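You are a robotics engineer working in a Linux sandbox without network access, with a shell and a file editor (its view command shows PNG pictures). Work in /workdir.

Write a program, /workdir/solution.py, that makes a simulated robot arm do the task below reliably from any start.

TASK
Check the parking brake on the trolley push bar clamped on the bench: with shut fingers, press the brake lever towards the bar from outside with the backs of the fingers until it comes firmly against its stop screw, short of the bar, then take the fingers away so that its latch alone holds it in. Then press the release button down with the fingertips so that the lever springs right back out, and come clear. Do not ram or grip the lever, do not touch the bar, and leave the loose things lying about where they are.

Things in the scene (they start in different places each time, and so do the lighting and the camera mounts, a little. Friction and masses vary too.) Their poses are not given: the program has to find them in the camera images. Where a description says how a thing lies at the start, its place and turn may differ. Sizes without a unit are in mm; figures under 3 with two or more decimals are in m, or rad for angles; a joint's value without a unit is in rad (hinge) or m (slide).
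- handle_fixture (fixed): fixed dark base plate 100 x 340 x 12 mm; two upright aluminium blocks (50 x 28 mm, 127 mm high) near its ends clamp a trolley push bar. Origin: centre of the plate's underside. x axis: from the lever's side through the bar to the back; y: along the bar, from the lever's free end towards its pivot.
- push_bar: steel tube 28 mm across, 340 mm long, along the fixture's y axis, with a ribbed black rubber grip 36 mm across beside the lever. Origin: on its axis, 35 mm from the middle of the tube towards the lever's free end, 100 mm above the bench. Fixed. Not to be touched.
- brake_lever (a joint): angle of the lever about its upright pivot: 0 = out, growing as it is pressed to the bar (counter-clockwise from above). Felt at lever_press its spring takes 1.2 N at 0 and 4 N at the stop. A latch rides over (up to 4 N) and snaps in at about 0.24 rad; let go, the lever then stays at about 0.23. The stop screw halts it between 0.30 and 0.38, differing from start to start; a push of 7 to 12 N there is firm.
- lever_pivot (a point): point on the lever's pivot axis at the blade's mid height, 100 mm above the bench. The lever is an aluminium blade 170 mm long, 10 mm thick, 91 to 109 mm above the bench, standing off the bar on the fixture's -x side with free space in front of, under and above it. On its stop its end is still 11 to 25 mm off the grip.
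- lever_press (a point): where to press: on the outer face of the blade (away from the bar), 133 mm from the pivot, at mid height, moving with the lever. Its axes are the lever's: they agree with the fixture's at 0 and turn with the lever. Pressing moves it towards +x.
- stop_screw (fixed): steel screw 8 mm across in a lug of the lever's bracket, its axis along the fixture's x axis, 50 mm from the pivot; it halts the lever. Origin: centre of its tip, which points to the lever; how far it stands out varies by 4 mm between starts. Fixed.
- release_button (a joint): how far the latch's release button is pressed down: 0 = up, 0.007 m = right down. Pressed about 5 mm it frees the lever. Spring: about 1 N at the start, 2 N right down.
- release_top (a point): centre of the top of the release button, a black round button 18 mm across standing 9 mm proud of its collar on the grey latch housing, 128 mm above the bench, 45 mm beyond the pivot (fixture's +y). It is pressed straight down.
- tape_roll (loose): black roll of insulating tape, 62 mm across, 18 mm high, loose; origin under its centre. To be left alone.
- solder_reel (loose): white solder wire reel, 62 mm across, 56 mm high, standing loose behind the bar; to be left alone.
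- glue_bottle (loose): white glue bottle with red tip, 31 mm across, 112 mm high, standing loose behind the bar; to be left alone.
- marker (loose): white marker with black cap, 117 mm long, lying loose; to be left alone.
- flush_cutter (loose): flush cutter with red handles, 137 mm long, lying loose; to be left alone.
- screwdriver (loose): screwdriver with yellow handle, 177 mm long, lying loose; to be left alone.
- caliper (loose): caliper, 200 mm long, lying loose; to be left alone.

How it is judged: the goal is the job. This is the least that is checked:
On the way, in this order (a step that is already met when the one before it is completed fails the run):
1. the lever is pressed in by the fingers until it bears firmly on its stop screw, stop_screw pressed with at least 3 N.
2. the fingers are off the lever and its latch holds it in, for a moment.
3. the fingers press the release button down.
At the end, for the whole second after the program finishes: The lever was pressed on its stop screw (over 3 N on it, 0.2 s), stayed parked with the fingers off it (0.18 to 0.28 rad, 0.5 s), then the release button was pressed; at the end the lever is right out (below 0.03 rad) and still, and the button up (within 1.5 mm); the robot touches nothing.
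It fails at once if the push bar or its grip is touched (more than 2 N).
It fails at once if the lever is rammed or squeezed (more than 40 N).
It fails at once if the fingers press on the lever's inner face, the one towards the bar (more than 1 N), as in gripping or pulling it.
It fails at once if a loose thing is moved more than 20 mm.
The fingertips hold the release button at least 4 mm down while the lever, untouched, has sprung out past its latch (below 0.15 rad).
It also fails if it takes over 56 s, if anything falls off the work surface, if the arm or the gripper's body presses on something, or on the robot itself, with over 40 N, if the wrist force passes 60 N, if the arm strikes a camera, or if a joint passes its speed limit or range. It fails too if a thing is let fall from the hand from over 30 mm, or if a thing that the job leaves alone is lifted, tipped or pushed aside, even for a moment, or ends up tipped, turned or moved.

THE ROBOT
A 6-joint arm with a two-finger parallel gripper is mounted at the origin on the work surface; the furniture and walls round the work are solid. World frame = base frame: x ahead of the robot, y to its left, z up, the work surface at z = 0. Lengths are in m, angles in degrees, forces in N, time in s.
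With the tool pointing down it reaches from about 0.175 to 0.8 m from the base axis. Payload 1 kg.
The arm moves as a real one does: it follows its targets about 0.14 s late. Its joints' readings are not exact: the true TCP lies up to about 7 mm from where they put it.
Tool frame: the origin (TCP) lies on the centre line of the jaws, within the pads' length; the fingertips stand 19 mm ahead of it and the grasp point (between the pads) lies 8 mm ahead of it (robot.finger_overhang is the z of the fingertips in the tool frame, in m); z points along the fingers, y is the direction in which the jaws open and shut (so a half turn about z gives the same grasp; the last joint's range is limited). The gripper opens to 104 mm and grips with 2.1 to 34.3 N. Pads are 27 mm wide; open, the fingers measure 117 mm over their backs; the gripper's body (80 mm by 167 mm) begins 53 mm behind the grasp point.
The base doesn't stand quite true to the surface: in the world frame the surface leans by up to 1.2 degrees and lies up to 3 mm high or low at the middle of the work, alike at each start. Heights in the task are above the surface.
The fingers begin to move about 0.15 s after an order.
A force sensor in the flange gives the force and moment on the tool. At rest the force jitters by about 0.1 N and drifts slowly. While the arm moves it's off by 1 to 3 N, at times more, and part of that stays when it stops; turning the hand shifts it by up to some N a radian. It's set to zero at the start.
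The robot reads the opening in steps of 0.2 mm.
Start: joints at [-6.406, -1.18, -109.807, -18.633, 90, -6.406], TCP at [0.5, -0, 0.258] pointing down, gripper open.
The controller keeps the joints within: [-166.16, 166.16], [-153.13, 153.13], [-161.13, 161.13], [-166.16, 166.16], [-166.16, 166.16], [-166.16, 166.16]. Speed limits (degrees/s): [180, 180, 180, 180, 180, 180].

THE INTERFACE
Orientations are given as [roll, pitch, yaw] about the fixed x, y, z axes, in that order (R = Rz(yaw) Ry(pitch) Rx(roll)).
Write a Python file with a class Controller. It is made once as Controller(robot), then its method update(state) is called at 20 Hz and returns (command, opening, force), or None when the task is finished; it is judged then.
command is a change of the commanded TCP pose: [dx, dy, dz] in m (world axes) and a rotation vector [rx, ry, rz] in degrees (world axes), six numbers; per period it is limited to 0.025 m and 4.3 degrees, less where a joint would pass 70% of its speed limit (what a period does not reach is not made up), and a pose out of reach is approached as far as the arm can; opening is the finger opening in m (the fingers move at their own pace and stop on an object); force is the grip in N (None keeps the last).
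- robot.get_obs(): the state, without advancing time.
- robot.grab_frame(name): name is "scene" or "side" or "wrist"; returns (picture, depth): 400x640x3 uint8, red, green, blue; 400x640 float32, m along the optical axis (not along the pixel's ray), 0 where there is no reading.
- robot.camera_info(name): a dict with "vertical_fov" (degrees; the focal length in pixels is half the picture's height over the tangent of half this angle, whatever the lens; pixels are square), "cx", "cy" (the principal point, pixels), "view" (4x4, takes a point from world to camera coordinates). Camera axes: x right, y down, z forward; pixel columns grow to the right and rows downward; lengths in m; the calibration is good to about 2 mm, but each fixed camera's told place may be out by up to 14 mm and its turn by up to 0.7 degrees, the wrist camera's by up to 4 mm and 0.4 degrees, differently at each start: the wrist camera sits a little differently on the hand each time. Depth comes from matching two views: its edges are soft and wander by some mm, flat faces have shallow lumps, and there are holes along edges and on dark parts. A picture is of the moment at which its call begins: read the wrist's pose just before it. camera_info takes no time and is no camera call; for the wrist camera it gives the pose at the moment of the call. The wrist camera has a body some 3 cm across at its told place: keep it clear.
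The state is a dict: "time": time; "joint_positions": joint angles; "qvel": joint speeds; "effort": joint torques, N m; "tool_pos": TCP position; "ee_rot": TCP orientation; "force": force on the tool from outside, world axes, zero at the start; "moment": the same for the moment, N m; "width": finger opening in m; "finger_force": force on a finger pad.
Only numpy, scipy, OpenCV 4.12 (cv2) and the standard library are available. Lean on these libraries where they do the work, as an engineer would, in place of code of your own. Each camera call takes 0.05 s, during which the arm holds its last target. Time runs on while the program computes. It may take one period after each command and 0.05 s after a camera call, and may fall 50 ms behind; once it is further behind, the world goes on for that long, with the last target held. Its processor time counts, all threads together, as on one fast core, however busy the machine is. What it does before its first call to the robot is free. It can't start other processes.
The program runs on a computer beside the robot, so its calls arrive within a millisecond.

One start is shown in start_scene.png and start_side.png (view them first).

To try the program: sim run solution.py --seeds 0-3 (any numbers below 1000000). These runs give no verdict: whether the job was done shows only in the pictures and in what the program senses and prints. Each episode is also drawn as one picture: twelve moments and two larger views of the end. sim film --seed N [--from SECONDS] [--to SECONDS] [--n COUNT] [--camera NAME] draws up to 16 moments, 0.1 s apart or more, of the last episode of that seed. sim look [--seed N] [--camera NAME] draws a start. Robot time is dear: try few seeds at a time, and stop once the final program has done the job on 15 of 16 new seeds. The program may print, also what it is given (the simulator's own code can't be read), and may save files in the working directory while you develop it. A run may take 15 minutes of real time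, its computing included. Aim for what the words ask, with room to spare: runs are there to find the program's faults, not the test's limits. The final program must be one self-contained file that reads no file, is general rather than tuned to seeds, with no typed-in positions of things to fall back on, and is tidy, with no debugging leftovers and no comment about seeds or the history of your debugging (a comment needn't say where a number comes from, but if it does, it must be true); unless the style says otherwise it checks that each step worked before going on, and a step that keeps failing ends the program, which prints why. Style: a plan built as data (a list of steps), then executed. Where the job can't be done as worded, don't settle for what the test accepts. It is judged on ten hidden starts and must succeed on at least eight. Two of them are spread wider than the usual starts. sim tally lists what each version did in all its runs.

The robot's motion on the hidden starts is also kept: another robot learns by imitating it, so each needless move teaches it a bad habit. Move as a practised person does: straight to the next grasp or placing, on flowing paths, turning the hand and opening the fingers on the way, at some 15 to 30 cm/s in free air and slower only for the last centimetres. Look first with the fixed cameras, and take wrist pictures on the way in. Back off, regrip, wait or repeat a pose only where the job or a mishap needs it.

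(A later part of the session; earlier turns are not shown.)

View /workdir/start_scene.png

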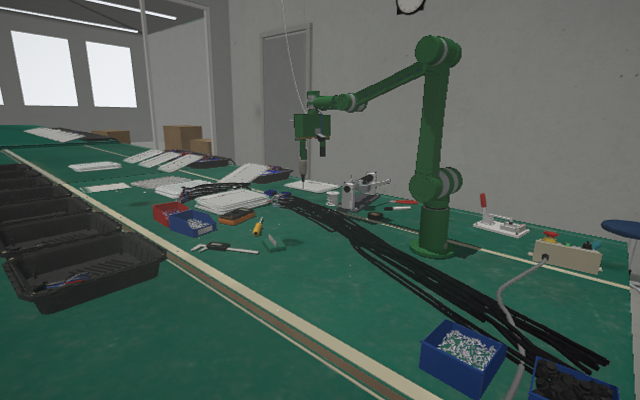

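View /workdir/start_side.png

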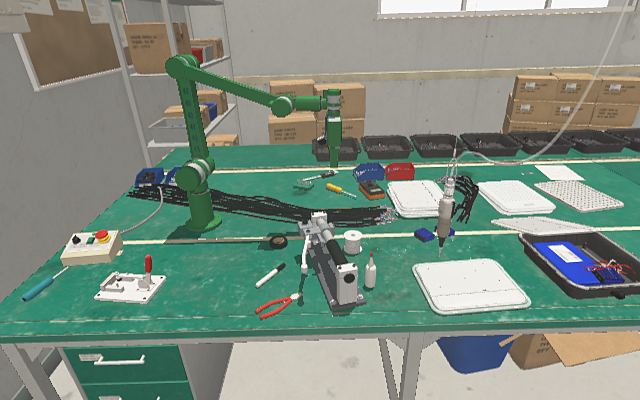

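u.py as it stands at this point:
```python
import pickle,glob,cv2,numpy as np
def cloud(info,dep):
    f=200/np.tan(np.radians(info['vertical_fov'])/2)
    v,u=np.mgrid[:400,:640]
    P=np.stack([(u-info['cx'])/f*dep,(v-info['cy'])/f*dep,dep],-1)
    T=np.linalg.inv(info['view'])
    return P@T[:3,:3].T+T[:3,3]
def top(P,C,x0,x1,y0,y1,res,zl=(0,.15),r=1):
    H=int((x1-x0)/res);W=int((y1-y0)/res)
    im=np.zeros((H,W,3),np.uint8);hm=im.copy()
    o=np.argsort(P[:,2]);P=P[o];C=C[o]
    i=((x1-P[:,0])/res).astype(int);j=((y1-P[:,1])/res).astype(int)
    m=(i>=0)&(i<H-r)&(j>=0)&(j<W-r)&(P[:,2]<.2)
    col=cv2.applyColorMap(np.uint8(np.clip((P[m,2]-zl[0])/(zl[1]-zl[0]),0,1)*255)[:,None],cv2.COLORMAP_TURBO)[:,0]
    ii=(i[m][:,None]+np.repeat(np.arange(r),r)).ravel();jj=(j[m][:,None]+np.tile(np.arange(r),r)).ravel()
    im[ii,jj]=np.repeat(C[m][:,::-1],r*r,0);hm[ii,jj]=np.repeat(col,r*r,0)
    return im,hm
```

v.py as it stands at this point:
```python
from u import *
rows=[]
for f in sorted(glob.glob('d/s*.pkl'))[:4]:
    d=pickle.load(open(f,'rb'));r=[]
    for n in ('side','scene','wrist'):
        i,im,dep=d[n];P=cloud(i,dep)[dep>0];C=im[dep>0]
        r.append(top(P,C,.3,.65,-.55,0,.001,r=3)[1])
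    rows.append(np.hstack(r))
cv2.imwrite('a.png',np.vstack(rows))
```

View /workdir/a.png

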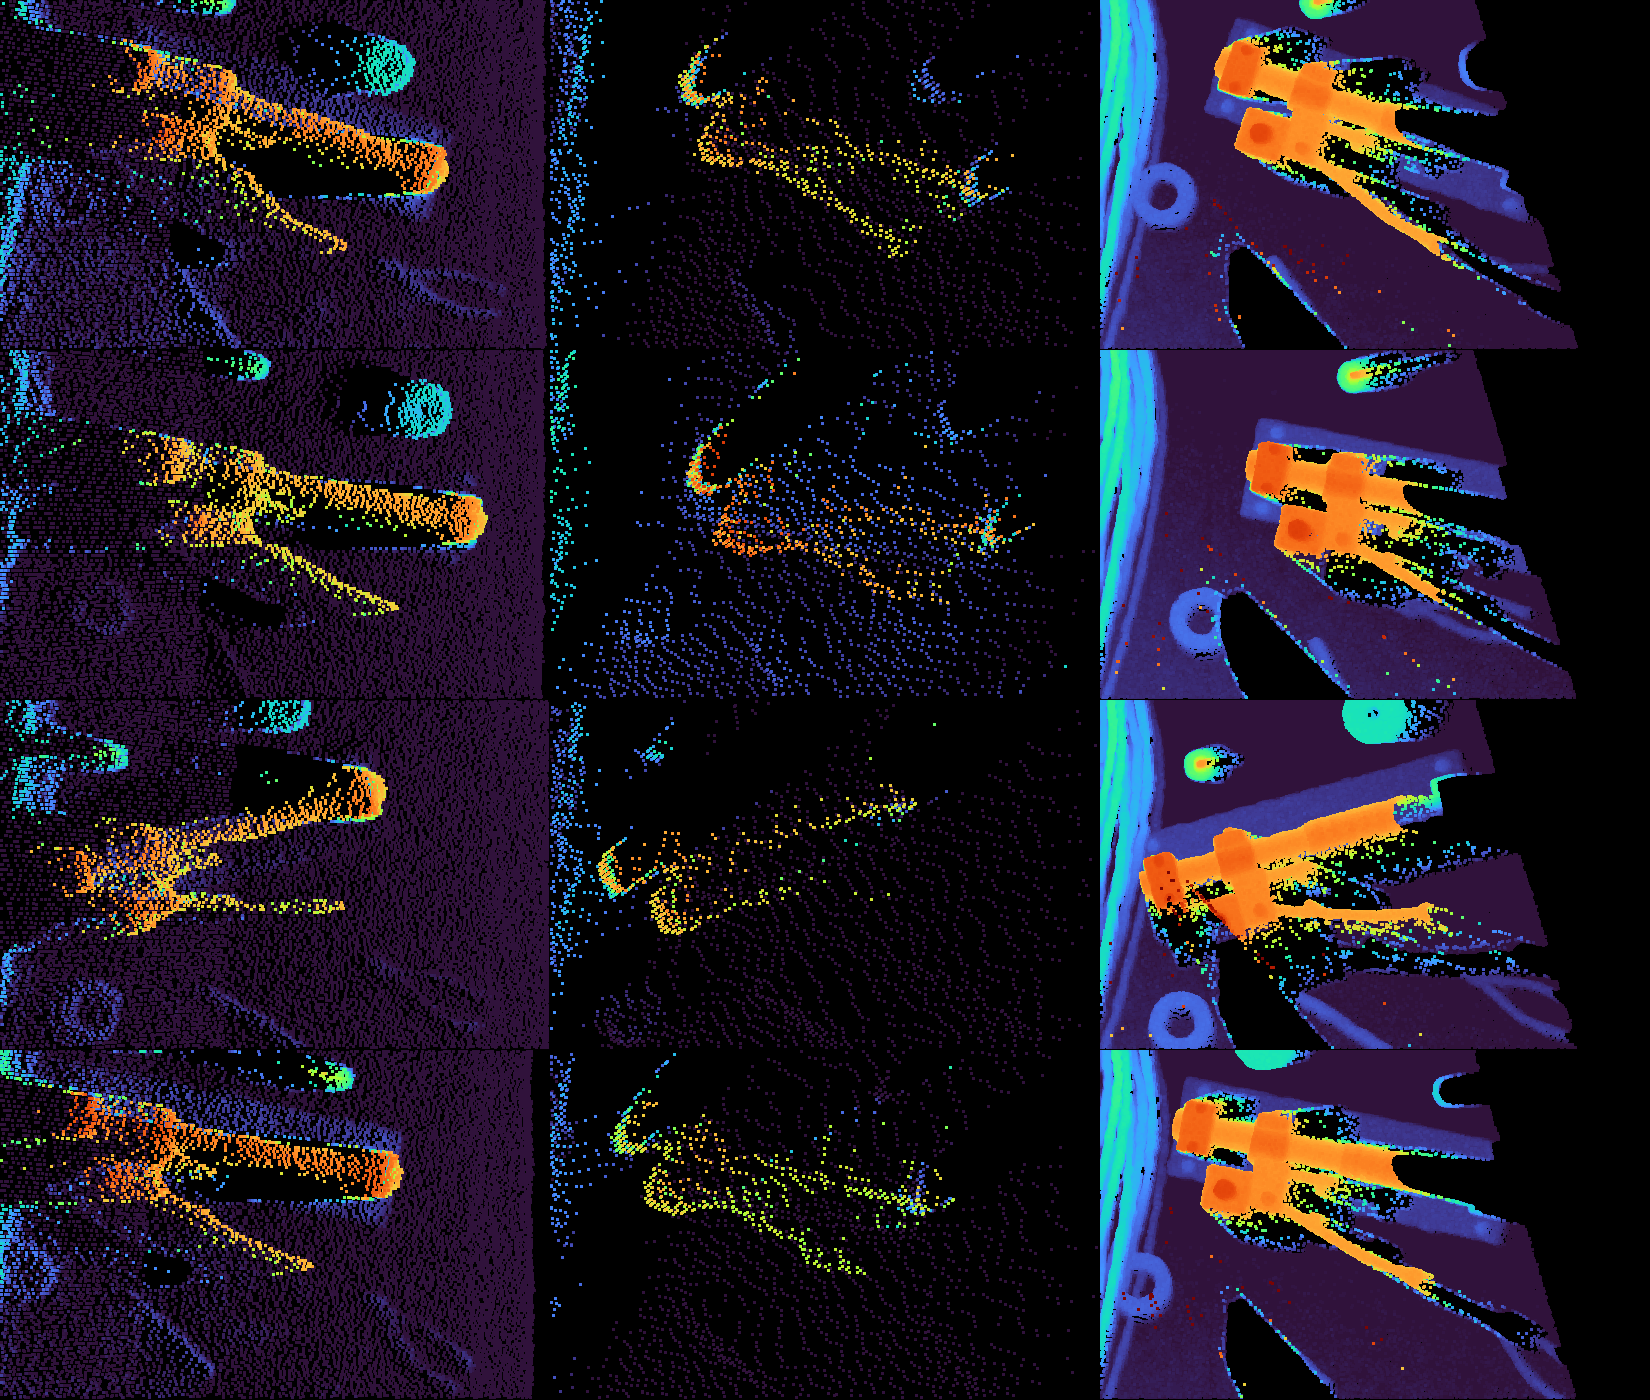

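```bash
cd /workdir; cat > survey.py <<'E'
import numpy as np, pickle
from scipy.spatial.transform import Rotation as R
class Controller:
    def __init__(s, robot):
        s.r=robot; o=robot.get_obs(); s.p=np.array(o['tool_pos']); s.R=R.from_euler('xyz',o['ee_rot'],degrees=True)
        s.g=s.run(); s.fr=[]; s.log=[]
    def shot(s,n):
        o=s.r.get_obs(); i=s.r.camera_info(n); s.fr.append((n,o,i)+tuple(s.r.grab_frame(n)))
    def go(s,p,yaw,T):
        p0=s.p.copy();R0=s.R;R1=R.from_euler('xyz',[180,0,yaw],degrees=True);rv=(R1*R0.inv()).as_rotvec();n=int(T*20)
        for k in range(1,n+1):
            u=k/n;u=u**3*(10-15*u+6*u*u)
            q=p0+(np.array(p)-p0)*u;Q=R.from_rotvec(rv*u)*R0
            c=np.r_[q-s.p,(Q*s.R.inv()).as_rotvec(degrees=True)];s.p=q;s.R=Q
            yield c
        for k in range(10): yield np.zeros(6)
    def run(s):
        s.shot('wrist');s.shot('side')
        for p,y,T in [((.5,-.15,.25),90,2.2),((.5,-.3,.25),90,1.2),((.47,-.2,.18),90,1.2),((.47,-.33,.18),90,1.2),((.47,-.28,.25),0,2.2),((.47,-.28,.25),-90,2.2),((.47,-.18,.19),-90,1.2)]:
            yield from s.go(p,y,T)
            s.shot('wrist');s.shot('side')
    def update(s,st):
        c=next(s.g,None); s.log.append((st,s.p.copy(),s.R.as_euler('xyz',degrees=True)))
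        if c is None:
            pickle.dump((s.fr,s.log),open('d/survey.pkl','wb'));return None
        return c,0.0,10
E
sim run survey.py --seeds 0; ls pics; cat > v.py <<'E'
from u import *
fr,log=pickle.load(open('d/survey.pkl','rb'))
w=[f[3][...,::-1] for f in fr if f[0]=='wrist']
cv2.imwrite('a.png',np.vstack([np.hstack(w[k:k+2]) for k in (0,2,4,6)]))
for st,p,e in log[::3]: print(round(st['time'],2),((st['tool_pos']-p)*1000).round(1),st['ee_rot'].round(1),e.round(1),st['force'].round(2),st['width'],st['finger_force'])
E
python3 v.py
```

View /workdir/a.png

```text
seed 0: ran (17.0 s)
  peaks (forces smoothed over 0.04 s; joint_speed as a share of its limit): {'wrist_N': 0.94, 'joint_speed': 0.5}
seed 0 drawn, picture: /workdir/pics/film_9_0.png
1 run
film_9_0.png
0.0 [-0.  0.  0.] [-1.799e+02  4.000e-01  1.000e-01] [-1.799e+02  4.000e-01  1.000e-01] [0. 0. 0.] 0.10368 0.0
0.25 [0. 1. 0.] [-1.799e+02  4.000e-01  1.000e-01] [-179.9    0.4    0.7] [-0.07 -0.2  -0.02] 0.10368 0.0
0.4 [0.5 3.6 0.6] [-179.9    0.2    0.6] [-179.9    0.3    2.9] [-0.55  0.11  0.47] 0.072576 0.0
0.55 [0.7 7.4 1.2] [-1.799e+02  1.000e-01  2.400e+00] [-179.8    0.3    7.4] [-0.72  0.66 -1.1 ] 0.030024 0.0
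0.7 [ 0.8 12.   1.8] [-179.9    0.     6.4] [-179.8    0.3   14.2] [-2.21  0.54 -0.16] 0.001944 0.0
0.85 [ 0.7 16.5  2.7] [-1.80e+02 -1.00e-01  1.27e+01] [-179.8    0.3   23.2] [-1.84 -0.65  0.16] 0.000432 0.0
1.0 [ 0.5 20.   2.8] [-1.80e+02 -1.00e-01  2.11e+01] [-179.8    0.2   33.7] [-3.53  0.76 -1.16] 0.000432 0.0
1.15 [ 0.5 22.1  2.9] [-1.80e+02 -1.00e-01  3.12e+01] [-1.799e+02  1.000e-01  4.510e+01] [-4.51  0.02 -0.23] 0.000432 0.0
1.3 [ 0.5 22.5  2.9] [-180.    -0.2   42.3] [-1.799e+02  1.000e-01  5.640e+01] [-8.77 -1.1  -0.52] 0.000432 0.0
1.45 [ 0.5 21.2  2.9] [180.   -0.2  53.5] [-1.799e+02  1.000e-01  6.690e+01] [-8.71 -3.64 -0.41] 0.000432 0.0
1.6 [ 0.5 18.3  2.7] [180.   -0.3  64.4] [-179.9    0.    75.9] [-9.62 -2.06  0.02] 0.000432 0.0
1.75 [ 0.5 14.1  2.6] [179.9  -0.3  73.6] [-180.     0.    82.7] [-10.63  -3.71  -0.93] 0.000432 0.0
1.9 [0.3 8.5 2.4] [179.9  -0.3  80.9] [-180.     0.    87.2] [-10.42  -6.31  -0.22] 0.000432 0.0
2.05 [-0.3  2.   2.2] [180.   -0.2  85.7] [-180.     0.    89.4] [-10.28  -6.85  -0.29] 0.000432 0.0
2.2 [-0.1 -1.2  2.1] [179.9  -0.3  88.5] [-180.    0.   90.] [-12.3   -7.25  -0.15] 0.000432 0.0
2.35 [ 0.3 -2.2  1.9] [179.9  -0.4  89.6] [-180.    0.   90.] [-11.49  -7.42  -0.46] 0.000432 0.0
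2.5 [ 0.8 -1.3  1.7] [179.9  -0.4  89.9] [-180.    0.   90.] [-11.78  -7.75  -0.57] 0.000432 0.0
2.65 [ 0.9 -0.8  1.6] [179.9  -0.2  90. ] [-180.    0.   90.] [-11.04  -7.83  -0.36] 0.000432 0.0
2.8 [ 1.2 -0.2  1.5] [179.8  -0.4  90. ] [-180.    0.   90.] [-11.09  -7.58  -0.84] 0.000432 0.0
3.05 [1.  4.  1.6] [179.8  -0.4  89.9] [-180.    0.   90.] [-11.05  -7.64  -0.28] 0.000432 0.0
3.2 [ 1.1 16.9  1.6] [179.8  -0.4  89.9] [-180.    0.   90.] [-11.92  -7.58  -0.33] 0.000432 0.0
3.35 [ 1.2 31.   1.8] [179.8  -0.4  89.9] [-180.    0.   90.] [-11.97  -8.52   0.08] 0.000432 0.0
3.5 [ 1.2 39.2  1.7] [179.8  -0.4  89.9] [-180.    0.   90.] [-10.58  -6.47  -1.37] 0.000432 0.0
3.65 [ 1.2 38.   1.7] [179.8  -0.3  89.8] [-180.    0.   90.] [-12.5   -7.32  -1.09] 0.000432 0.0
3.8 [ 0.7 27.   1.7] [179.8  -0.3  89.7] [-180.    0.   90.] [-10.78  -8.11   0.56] 0.000432 0.0
3.95 [-0.3 10.9  1.6] [179.9  -0.3  89.4] [-180.    0.   90.] [-11.47  -7.04  -0.76] 0.000432 0.0
4.1 [0.1 0.8 1.5] [179.9  -0.3  89.6] [-180.    0.   90.] [-11.36  -8.01  -0.34] 0.000432 0.0
4.25 [ 0.6 -1.3  1.6] [179.9  -0.3  89.8] [-180.    0.   90.] [-11.19  -7.43  -0.09] 0.000432 0.0
4.4 [ 1.2 -0.9  1.6] [179.8  -0.5  89.9] [-180.    0.   90.] [-12.16  -7.47  -0.54] 0.000432 0.0
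4.55 [ 1.6 -0.3  1.6] [179.8  -0.4  90. ] [-180.    0.   90.] [-11.42  -7.35  -0.32] 0.000432 0.0
4.8 [ 2.  -2.   2.7] [179.9  -0.3  90. ] [-180.    0.   90.] [-11.67  -7.67  -0.65] 0.000432 0.0
4.95 [  4.4 -10.7   8.2] [179.8  -0.4  89.9] [-180.    0.   90.] [-11.15  -7.59  -0.3 ] 0.000432 0.0
5.1 [  5.  -23.8  14.3] [180.   -0.2  89.5] [-180.    0.   90.] [-13.29  -8.41  -1.14] 0.000432 0.0
5.25 [  7.7 -30.1  19.5] [180.   -0.2  89.6] [-180.    0.   90.] [-11.57 -10.39   0.6 ] 0.000432 0.0
5.4 [  8.4 -31.3  20.5] [180.   -0.3  89.6] [-180.    0.   90.] [-12.54  -7.01  -1.91] 0.000432 0.0
5.55 [  7.6 -25.1  16.9] [179.9  -0.4  89.8] [-180.    0.   90.] [-11.64  -7.05   1.69] 0.000432 0.0
5.7 [  5.3 -14.3  10.3] [179.9  -0.4  89.9] [-180.    0.   90.] [-11.52  -8.23   0.29] 0.000432 0.0
5.85 [ 2.4 -5.3  4.1] [179.9  -0.4  89.9] [-180.    0.   90.] [-11.2   -7.8   -0.55] 0.000432 0.0
6.0 [ 1.3 -2.1  2. ] [179.9  -0.4  89.9] [-180.    0.   90.] [-10.87  -7.51   0.17] 0.000432 0.0
6.15 [ 1.  -1.7  1.8] [179.8  -0.4  89.9] [-180.    0.   90.] [-11.26  -7.65  -0.43] 0.000432 0.0
6.3 [ 0.9 -1.6  1.7] [179.8  -0.4  89.9] [-180.    0.   90.] [-11.48  -7.73  -0.41] 0.000432 0.0
6.55 [ 0.9 -0.9  1.6] [179.9  -0.4  89.9] [-180.    0.   90.] [-11.31  -7.74  -0.32] 0.000432 0.0
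6.7 [0.8 6.7 1.6] [179.9  -0.4  89.9] [-180.    0.   90.] [-10.7   -7.38  -0.12] 0.000432 0.0
6.85 [ 0.6 19.6  1.6] [179.8  -0.4  90. ] [-180.    0.   90.] [-10.5   -7.17   0.49] 0.000432 0.0
7.0 [ 0.9 30.4  1.7] [179.8  -0.4  89.9] [-180.    0.   90.] [-11.59  -6.94   0.03] 0.000432 0.0
7.15 [ 1.  34.6  1.7] [179.9  -0.4  89.9] [-180.    0.   90.] [-10.82  -6.48   1.51] 0.000432 0.0
7.3 [ 1.  30.5  1.7] [179.9  -0.3  89.8] [-180.    0.   90.] [-11.57  -7.74  -0.82] 0.000432 0.0
7.45 [-0.2 18.1  1.6] [179.9  -0.3  89.7] [-180.    0.   90.] [-11.82  -6.08  -0.35] 0.000432 0.0
7.6 [-0.6  5.1  1.6] [180.   -0.2  89.7] [-180.    0.   90.] [-11.6   -7.73  -0.88] 0.000432 0.0
7.75 [ 0.2 -0.7  1.5] [179.9  -0.3  89.8] [-180.    0.   90.] [-11.79  -7.19  -0.42] 0.000432 0.0
7.9 [ 0.7 -1.4  1.5] [179.9  -0.4  89.9] [-180.    0.   90.] [-11.42  -6.92  -0.17] 0.000432 0.0
8.05 [ 1.2 -1.   1.6] [179.8  -0.4  89.9] [-180.    0.   90.] [-11.4   -7.12  -0.49] 0.000432 0.0
8.2 [ 1.4 -0.7  1.5] [179.8  -0.4  90. ] [-180.    0.   90.] [-11.54  -7.47  -0.19] 0.000432 0.0
8.45 [ 1.9 -0.4  1.1] [179.9  -0.4  90.1] [-180.     0.    89.4] [-12.12  -7.58   0.3 ] 0.000432 0.0
8.6 [ 1.3 -2.2 -0.8] [179.9  -0.4  89.4] [-180.     0.    87.2] [-11.36  -7.89  -0.52] 0.000432 0.0
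8.75 [ 0.9 -4.2 -3.5] [179.9  -0.5  87.6] [-180.     0.    82.7] [-10.56  -6.88  -0.36] 0.000432 0.0
8.9 [ 0.3 -7.  -5.4] [179.9  -0.4  83.5] [-180.     0.    75.9] [-11.28  -7.61  -0.95] 0.000432 0.0
9.05 [-0.2 -9.7 -7.2] [179.9  -0.4  77.1] [-180.     0.    66.9] [-12.01  -6.7   -0.29] 0.000432 0.0
9.2 [ -0.9 -12.   -8.6] [179.9  -0.2  68.6] [-180.     0.    56.4] [-9.97 -5.59 -1.17] 0.000432 0.0
9.35 [ -0.6 -12.3  -9.6] [179.9  -0.3  58.5] [-180.    0.   45.] [-8.44 -3.29 -0.94] 0.000432 0.0
9.5 [ -0.5 -11.9 -10.3] [180.   -0.4  47.4] [-180.     0.    33.6] [-8.65 -1.63 -0.16] 0.000432 0.0
9.65 [ -0.4 -10.8 -10. ] [180.   -0.3  36. ] [-180.     0.    23.1] [-4.96 -2.32  0.03] 0.000432 0.0
9.8 [ 0.4 -8.8 -8.6] [180.   -0.3  25.4] [-180.     0.    14.1] [-4.36  0.07  0.15] 0.000432 0.0
9.95 [ 0.5 -7.3 -6.7] [180.   -0.3  16.2] [-180.     0.     7.3] [-3.39  0.6  -1.06] 0.000432 0.0
10.1 [ 0.5 -5.7 -4.5] [180.   -0.3   8.9] [-180.     0.     2.8] [-0.78  0.18 -0.02] 0.000432 0.0
10.25 [ 0.5 -4.2 -2.2] [179.9  -0.3   3.8] [-180.     0.     0.6] [-1.99  0.42 -0.18] 0.000432 0.0
10.4 [ 0.5 -2.9 -0.5] [179.9  -0.3   1. ] [-180.    0.    0.] [-0.64  0.56 -0.28] 0.000432 0.0
10.55 [ 0.6 -2.1  0.7] [ 1.799e+02 -3.000e-01  1.000e-01] [180.   0.   0.] [-0.06  0.11 -0.22] 0.000432 0.0
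10.7 [ 0.7 -1.7  1.2] [ 1.799e+02 -3.000e-01 -1.000e-01] [180.   0.   0.] [ 0.35 -0.1  -0.12] 0.000432 0.0
10.85 [ 0.8 -1.5  1.4] [ 1.799e+02 -4.000e-01 -1.000e-01] [180.   0.   0.] [-0.23 -0.03 -0.24] 0.000432 0.0
11.0 [ 0.8 -1.5  1.5] [ 1.799e+02 -4.000e-01 -1.000e-01] [-180.    0.   -0.] [ 0.13  0.09 -0.48] 0.000432 0.0
11.25 [ 0.9 -1.5  1.5] [179.9  -0.4  -0.2] [-180.     0.    -0.6] [-0.21 -0.09 -0.38] 0.000432 0.0
11.4 [ 0.9 -1.5  1.5] [179.9  -0.4  -0.7] [-180.     0.    -2.8] [-0.29 -0.25 -0.38] 0.000432 0.0
11.55 [ 0.8 -1.5  1.5] [179.9  -0.4  -2.4] [-180.     0.    -7.3] [ 0.3   0.13 -0.53] 0.000432 0.0
11.7 [ 0.8 -1.5  1.5] [179.9  -0.4  -6.3] [-180.     0.   -14.1] [ 0.7  -0.95 -0.2 ] 0.000432 0.0
11.85 [ 0.8 -1.5  1.5] [179.9  -0.3 -12.6] [-180.     0.   -23.1] [ 1.4  -1.55  0.1 ] 0.000432 0.0
12.0 [ 0.8 -1.5  1.5] [179.9  -0.4 -21.1] [-180.     0.   -33.6] [ 3.55 -2.3  -1.25] 0.000432 0.0
12.15 [ 0.9 -1.5  1.7] [179.9  -0.4 -31.2] [-180.    0.  -45.] [ 5.9  -2.71 -0.8 ] 0.000432 0.0
12.3 [ 0.8 -1.5  1.8] [179.9  -0.4 -42.2] [-180.     0.   -56.4] [ 5.37 -3.33 -0.97] 0.000432 0.0
12.45 [ 0.8 -1.5  2. ] [179.9  -0.4 -53.6] [-180.     0.   -66.9] [ 5.16 -5.16  0.67] 0.000432 0.0
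12.6 [ 0.7 -1.6  2.2] [179.8  -0.5 -64.4] [-180.     0.   -75.9] [ 7.95 -5.94  0.29] 0.000432 0.0
12.75 [ 0.5 -1.9  2.4] [179.8  -0.5 -73.7] [-180.     0.   -82.7] [ 6.56 -8.9   0.6 ] 0.000432 0.0
12.9 [ 0.4 -1.9  2.5] [179.8  -0.6 -81. ] [-180.     0.   -87.2] [ 7.56 -9.85 -0.84] 0.000432 0.0
13.05 [ 0.4 -1.9  2.6] [179.8  -0.6 -86.1] [180.    0.  -89.4] [  8.   -11.09  -0.18] 0.000432 0.0
13.2 [ 0.4 -1.9  2.7] [179.8  -0.6 -88.8] [-180.    0.  -90.] [  7.59 -11.15   0.09] 0.000432 0.0
13.35 [ 0.6 -1.7  2.6] [179.9  -0.5 -89.9] [-180.    0.  -90.] [  7.44 -11.63  -0.04] 0.000432 0.0
13.5 [ 0.7 -1.6  2.1] [179.9  -0.4 -90.1] [-180.    0.  -90.] [  6.99 -11.14  -0.27] 0.000432 0.0
13.65 [ 0.8 -1.6  1.8] [179.9  -0.4 -90.1] [-180.    0.  -90.] [  7.16 -11.3   -0.38] 0.000432 0.0
13.8 [ 0.8 -1.6  1.7] [179.9  -0.4 -90.1] [-180.    0.  -90.] [  7.24 -11.59  -0.17] 0.000432 0.0
14.05 [ 0.9 -5.   3.7] [179.9  -0.4 -90.1] [-180.    0.  -90.] [  7.05 -11.1   -0.24] 0.000432 0.0
14.2 [  1.  -15.2   9.2] [179.9  -0.4 -90.3] [-180.    0.  -90.] [  7.59 -11.36   0.02] 0.000432 0.0
14.35 [  0.5 -24.8  14.3] [179.8  -0.4 -90.3] [-180.    0.  -90.] [ 7.970e+00 -1.164e+01  1.000e-02] 0.000432 0.0
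14.5 [  0.9 -29.3  17.6] [179.8  -0.3 -90.2] [-180.    0.  -90.] [  7.93 -10.53   1.03] 0.000432 0.0
14.65 [  1.1 -28.2  17.1] [179.8  -0.3 -90.1] [-180.    0.  -90.] [  7.17 -12.04   0.27] 0.000432 0.0
14.8 [  1.9 -19.2  13. ] [179.8  -0.3 -89.9] [-180.    0.  -90.] [  7.43 -11.18   0.94] 0.000432 0.0
14.95 [ 1.7 -9.5  7.1] [179.9  -0.2 -89.9] [-180.    0.  -90.] [  7.29 -11.05  -0.35] 0.000432 0.0
15.1 [ 1.2 -3.1  2.9] [179.9  -0.3 -90. ] [-180.    0.  -90.] [  7.4  -10.64   0.53] 0.000432 0.0
15.25 [ 1.  -1.7  1.9] [179.9  -0.4 -90.1] [-180.    0.  -90.] [  7.61 -11.46   0.32] 0.000432 0.0
15.4 [ 0.7 -2.   1.7] [179.8  -0.5 -90.1] [-180.    0.  -90.] [  7.57 -11.64  -0.03] 0.000432 0.0
15.55 [ 0.7 -1.9  1.6] [179.8  -0.4 -90.1] [-180.    0.  -90.] [  7.37 -12.06  -0.42] 0.000432 0.0
```

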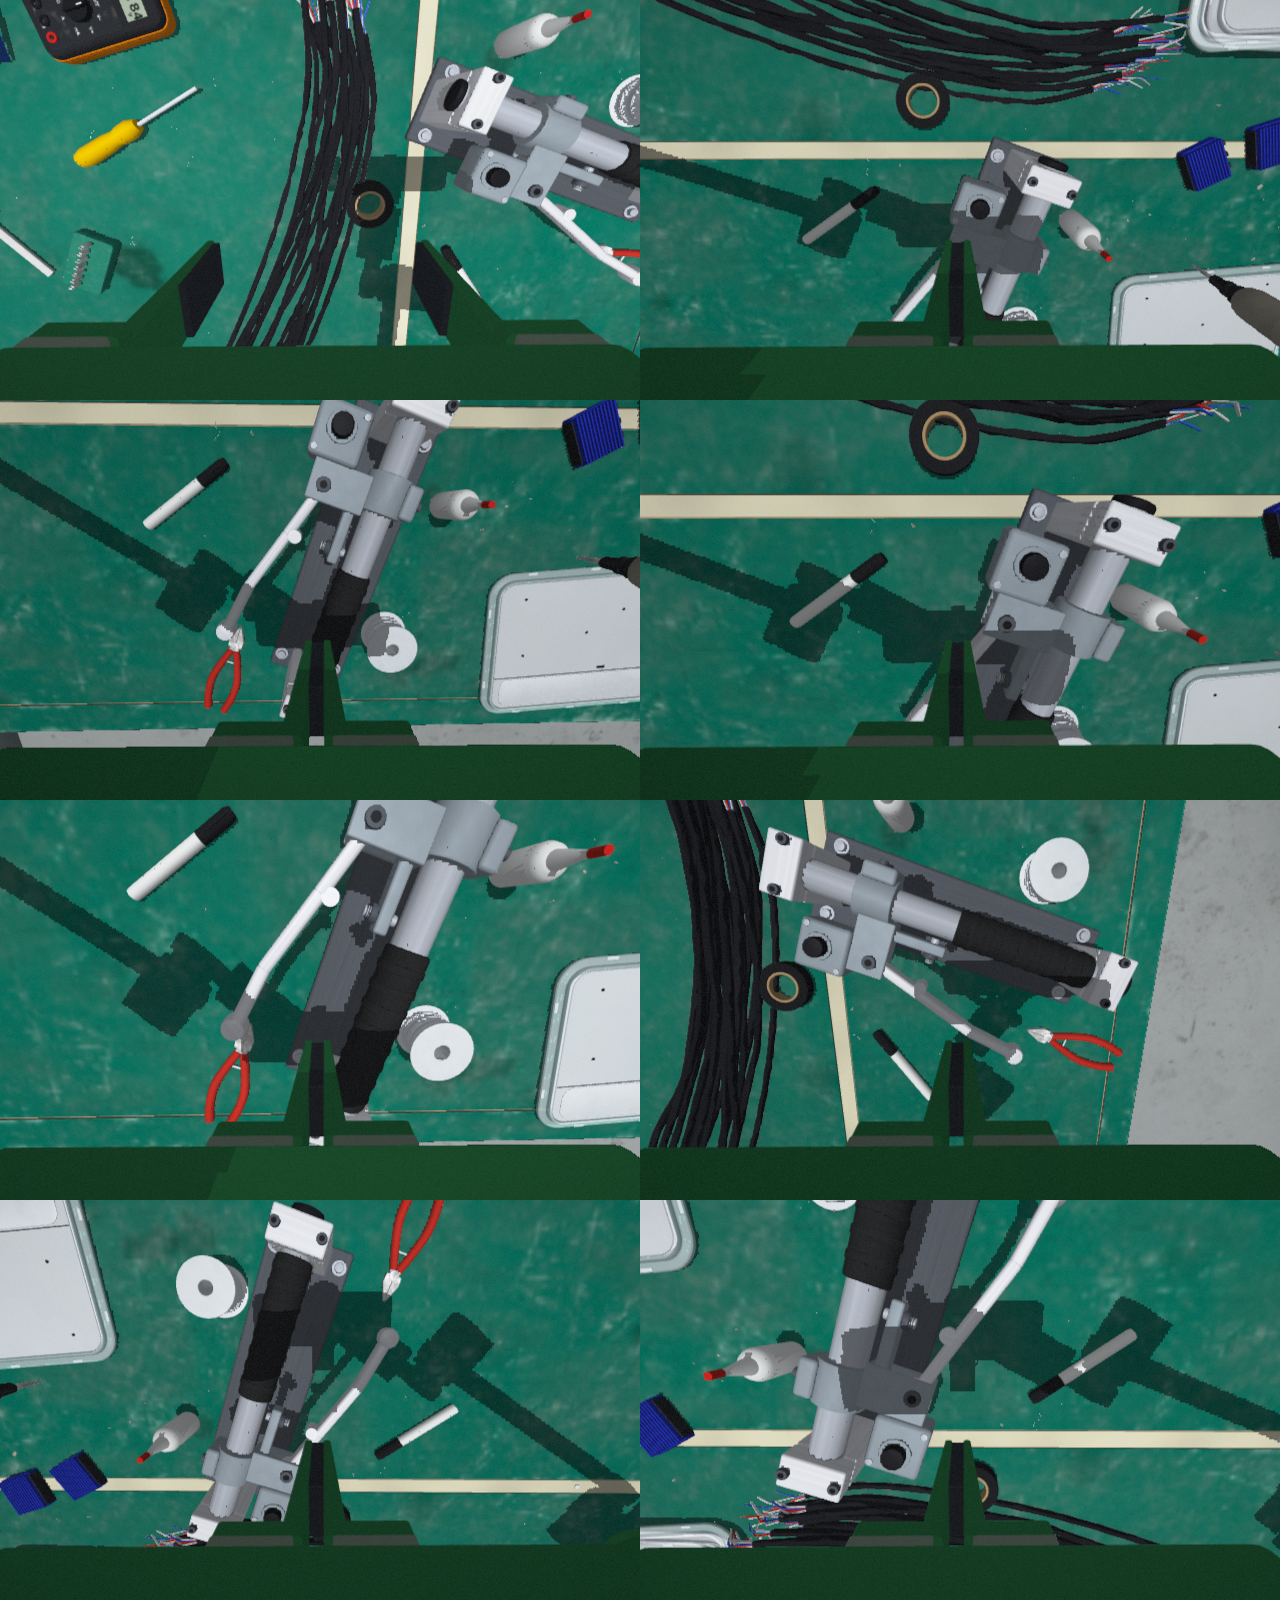

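```bash
cd /workdir; cat > v.py <<'E'
from u import *
from scipy.spatial.transform import Rotation as R
fr,log=pickle.load(open('d/survey.pkl','rb'))
W=[f for f in fr if f[0]=='wrist']
def clean(dep):
    k=np.ones((3,3),np.uint8)
    d=np.where(dep>0,dep,np.nan)
    hi=cv2.dilate(dep,k);lo=cv2.erode(np.where(dep>0,dep,9).astype('f4'),k)
    return (dep>0)&(hi-lo<0.008)
out=[]
for k in (5,2,6,4):
    n,o,i,im,dep=W[k];m=clean(dep)&(dep>.16);P=cloud(i,dep)[m];C=im[m]
    # plane
    q=P[(abs(P[:,2])<.015)&(C[:,1]>C[:,0]*1.5)]
    for _ in range(4):
        c=np.linalg.lstsq(np.c_[q[:,:2],np.ones(len(q))],q[:,2],rcond=None)[0];r=q[:,2]-np.c_[q[:,:2],np.ones(len(q))]@c;q=q[abs(r)<2.5*r.std()]
    print(k,c,r.std())
    P[:,2]-=np.c_[P[:,:2],np.ones(len(P))]@c
    a=np.radians(-17);Rz=R.from_euler('z',a).as_matrix()
    Q=(P-[.513,-.275,0])@Rz
    a,b=top(Q,C,-.14,.06,-.2,.2,.0005,zl=(.085,.135),r=3)
    for im in (a,b):
        for x in np.arange(-.14,.061,.02): cv2.line(im,(0,int((.06-x)/.0005)),(800,int((.06-x)/.0005)),(255,255,255) if abs(x)<1e-6 else (110,110,110))
        for y in np.arange(-.2,.2,.02): cv2.line(im,(int((.2-y)/.0005),0),(int((.2-y)/.0005),400),(255,255,255) if abs(y)<1e-6 else (110,110,110))
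    out.append(np.hstack([a,b]))
cv2.imwrite('a.png',np.vstack(out))
# fingers
for k in (1,3,5,7):
    n,o,i,im,dep=W[k];m=(dep>0)&(dep<.19);P=cloud(i,dep)[m]
    Rt=R.from_euler('xyz',o['ee_rot'],degrees=True).as_matrix()
    Q=(P-o['tool_pos'])@Rt*1000
    T=np.linalg.inv(i['view']);print('cam in tool',((T[:3,3]-o['tool_pos'])@Rt*1000).round(2))
n,o,i,im,dep=W[5];m=clean(dep)&(dep<.19);P=cloud(i,dep)[m];Rt=R.from_euler('xyz',o['ee_rot'],degrees=True).as_matrix()
Q=(P-o['tool_pos'])@Rt*1000
for z in range(-50,26,3):
    q=Q[(abs(Q[:,2]-z)<1.5)&(abs(Q[:,1])<40)]
    if len(q)>3: print(z,len(q),np.percentile(q[:,1],[0,100]).round(1),np.percentile(q[:,0],[5,50,95]).round(1))
cv2.imwrite('b.png',np.vstack([cv2.resize(W[5][3][220:360,200:440,::-1],None,fx=5,fy=5,interpolation=cv2.INTER_CUBIC),np.hstack([cv2.resize(f[3][90:190,290:390,::-1] if j==0 else f[3][110:210,290:390,::-1],None,fx=6,fy=6,interpolation=cv2.INTER_CUBIC) for j,f in enumerate([fr[1],fr[5]])])]))
E
python3 v.py
```

View /workdir/a.png

View /workdir/b.png

View /workdir/pics/film_9_0.png

```text
5 [-0.0198045   0.01591767  0.01118157] 0.0007644635853517382
2 [-0.02329413  0.00938765  0.01118608] 0.0007586827346358192
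6 [-0.01328121  0.01241405  0.00709553] 0.0007572065573230191
4 [-0.02318364  0.00984318  0.0111539 ] 0.0006905466513773876
cam in tool [  77.63    6.07 -127.63]
cam in tool [  77.61    6.06 -127.63]
cam in tool [  77.62    6.07 -127.63]
cam in tool [  77.62    6.06 -127.63]
-50 29 [-25.4  28.1] [13.6 15.  15.9]
-47 43 [-26.   25.6] [11.4 12.4 13.6]
-44 178 [-6.4 11.9] [10.8 11.5 12.2]
-41 182 [-5.9 11.5] [10.6 11.5 12.2]
-38 185 [-6.4 11.3] [10.6 11.4 12.1]
-35 153 [-6.5 11.4] [10.6 11.5 12.1]
-32 131 [-5.8 11.2] [10.4 11.4 12. ]
-29 141 [-6.3 10.5] [ 9.5 11.4 12. ]
-26 222 [-5.  10.7] [-8.4 10.1 11.9]
-23 536 [-5.2 10.4] [-11.2   1.8  11.7]
-20 145 [-5.1 10.9] [10.4 11.2 11.9]
-17 137 [-5.3 10.1] [10.4 11.1 11.7]
-14 116 [-5.3  9.8] [10.4 11.2 12. ]
-11 110 [-4.5  9.9] [10.2 11.2 12. ]
-8 79 [-4.3 10. ] [10.3 11.2 11.7]
-5 97 [-4.2 10. ] [10.1 11.  11.8]
-2 90 [-3.9  8.7] [10.2 10.9 11.6]
1 85 [-3.6  8.8] [10.4 11.  11.7]
4 76 [-3.3  8.4] [10.5 11.2 11.8]
7 67 [-3.4  8.9] [10.6 11.2 11.8]
10 50 [-3.1  7.9] [10.4 11.2 11.7]
13 16 [-2.8  8. ] [10.5 11.3 12. ]
```

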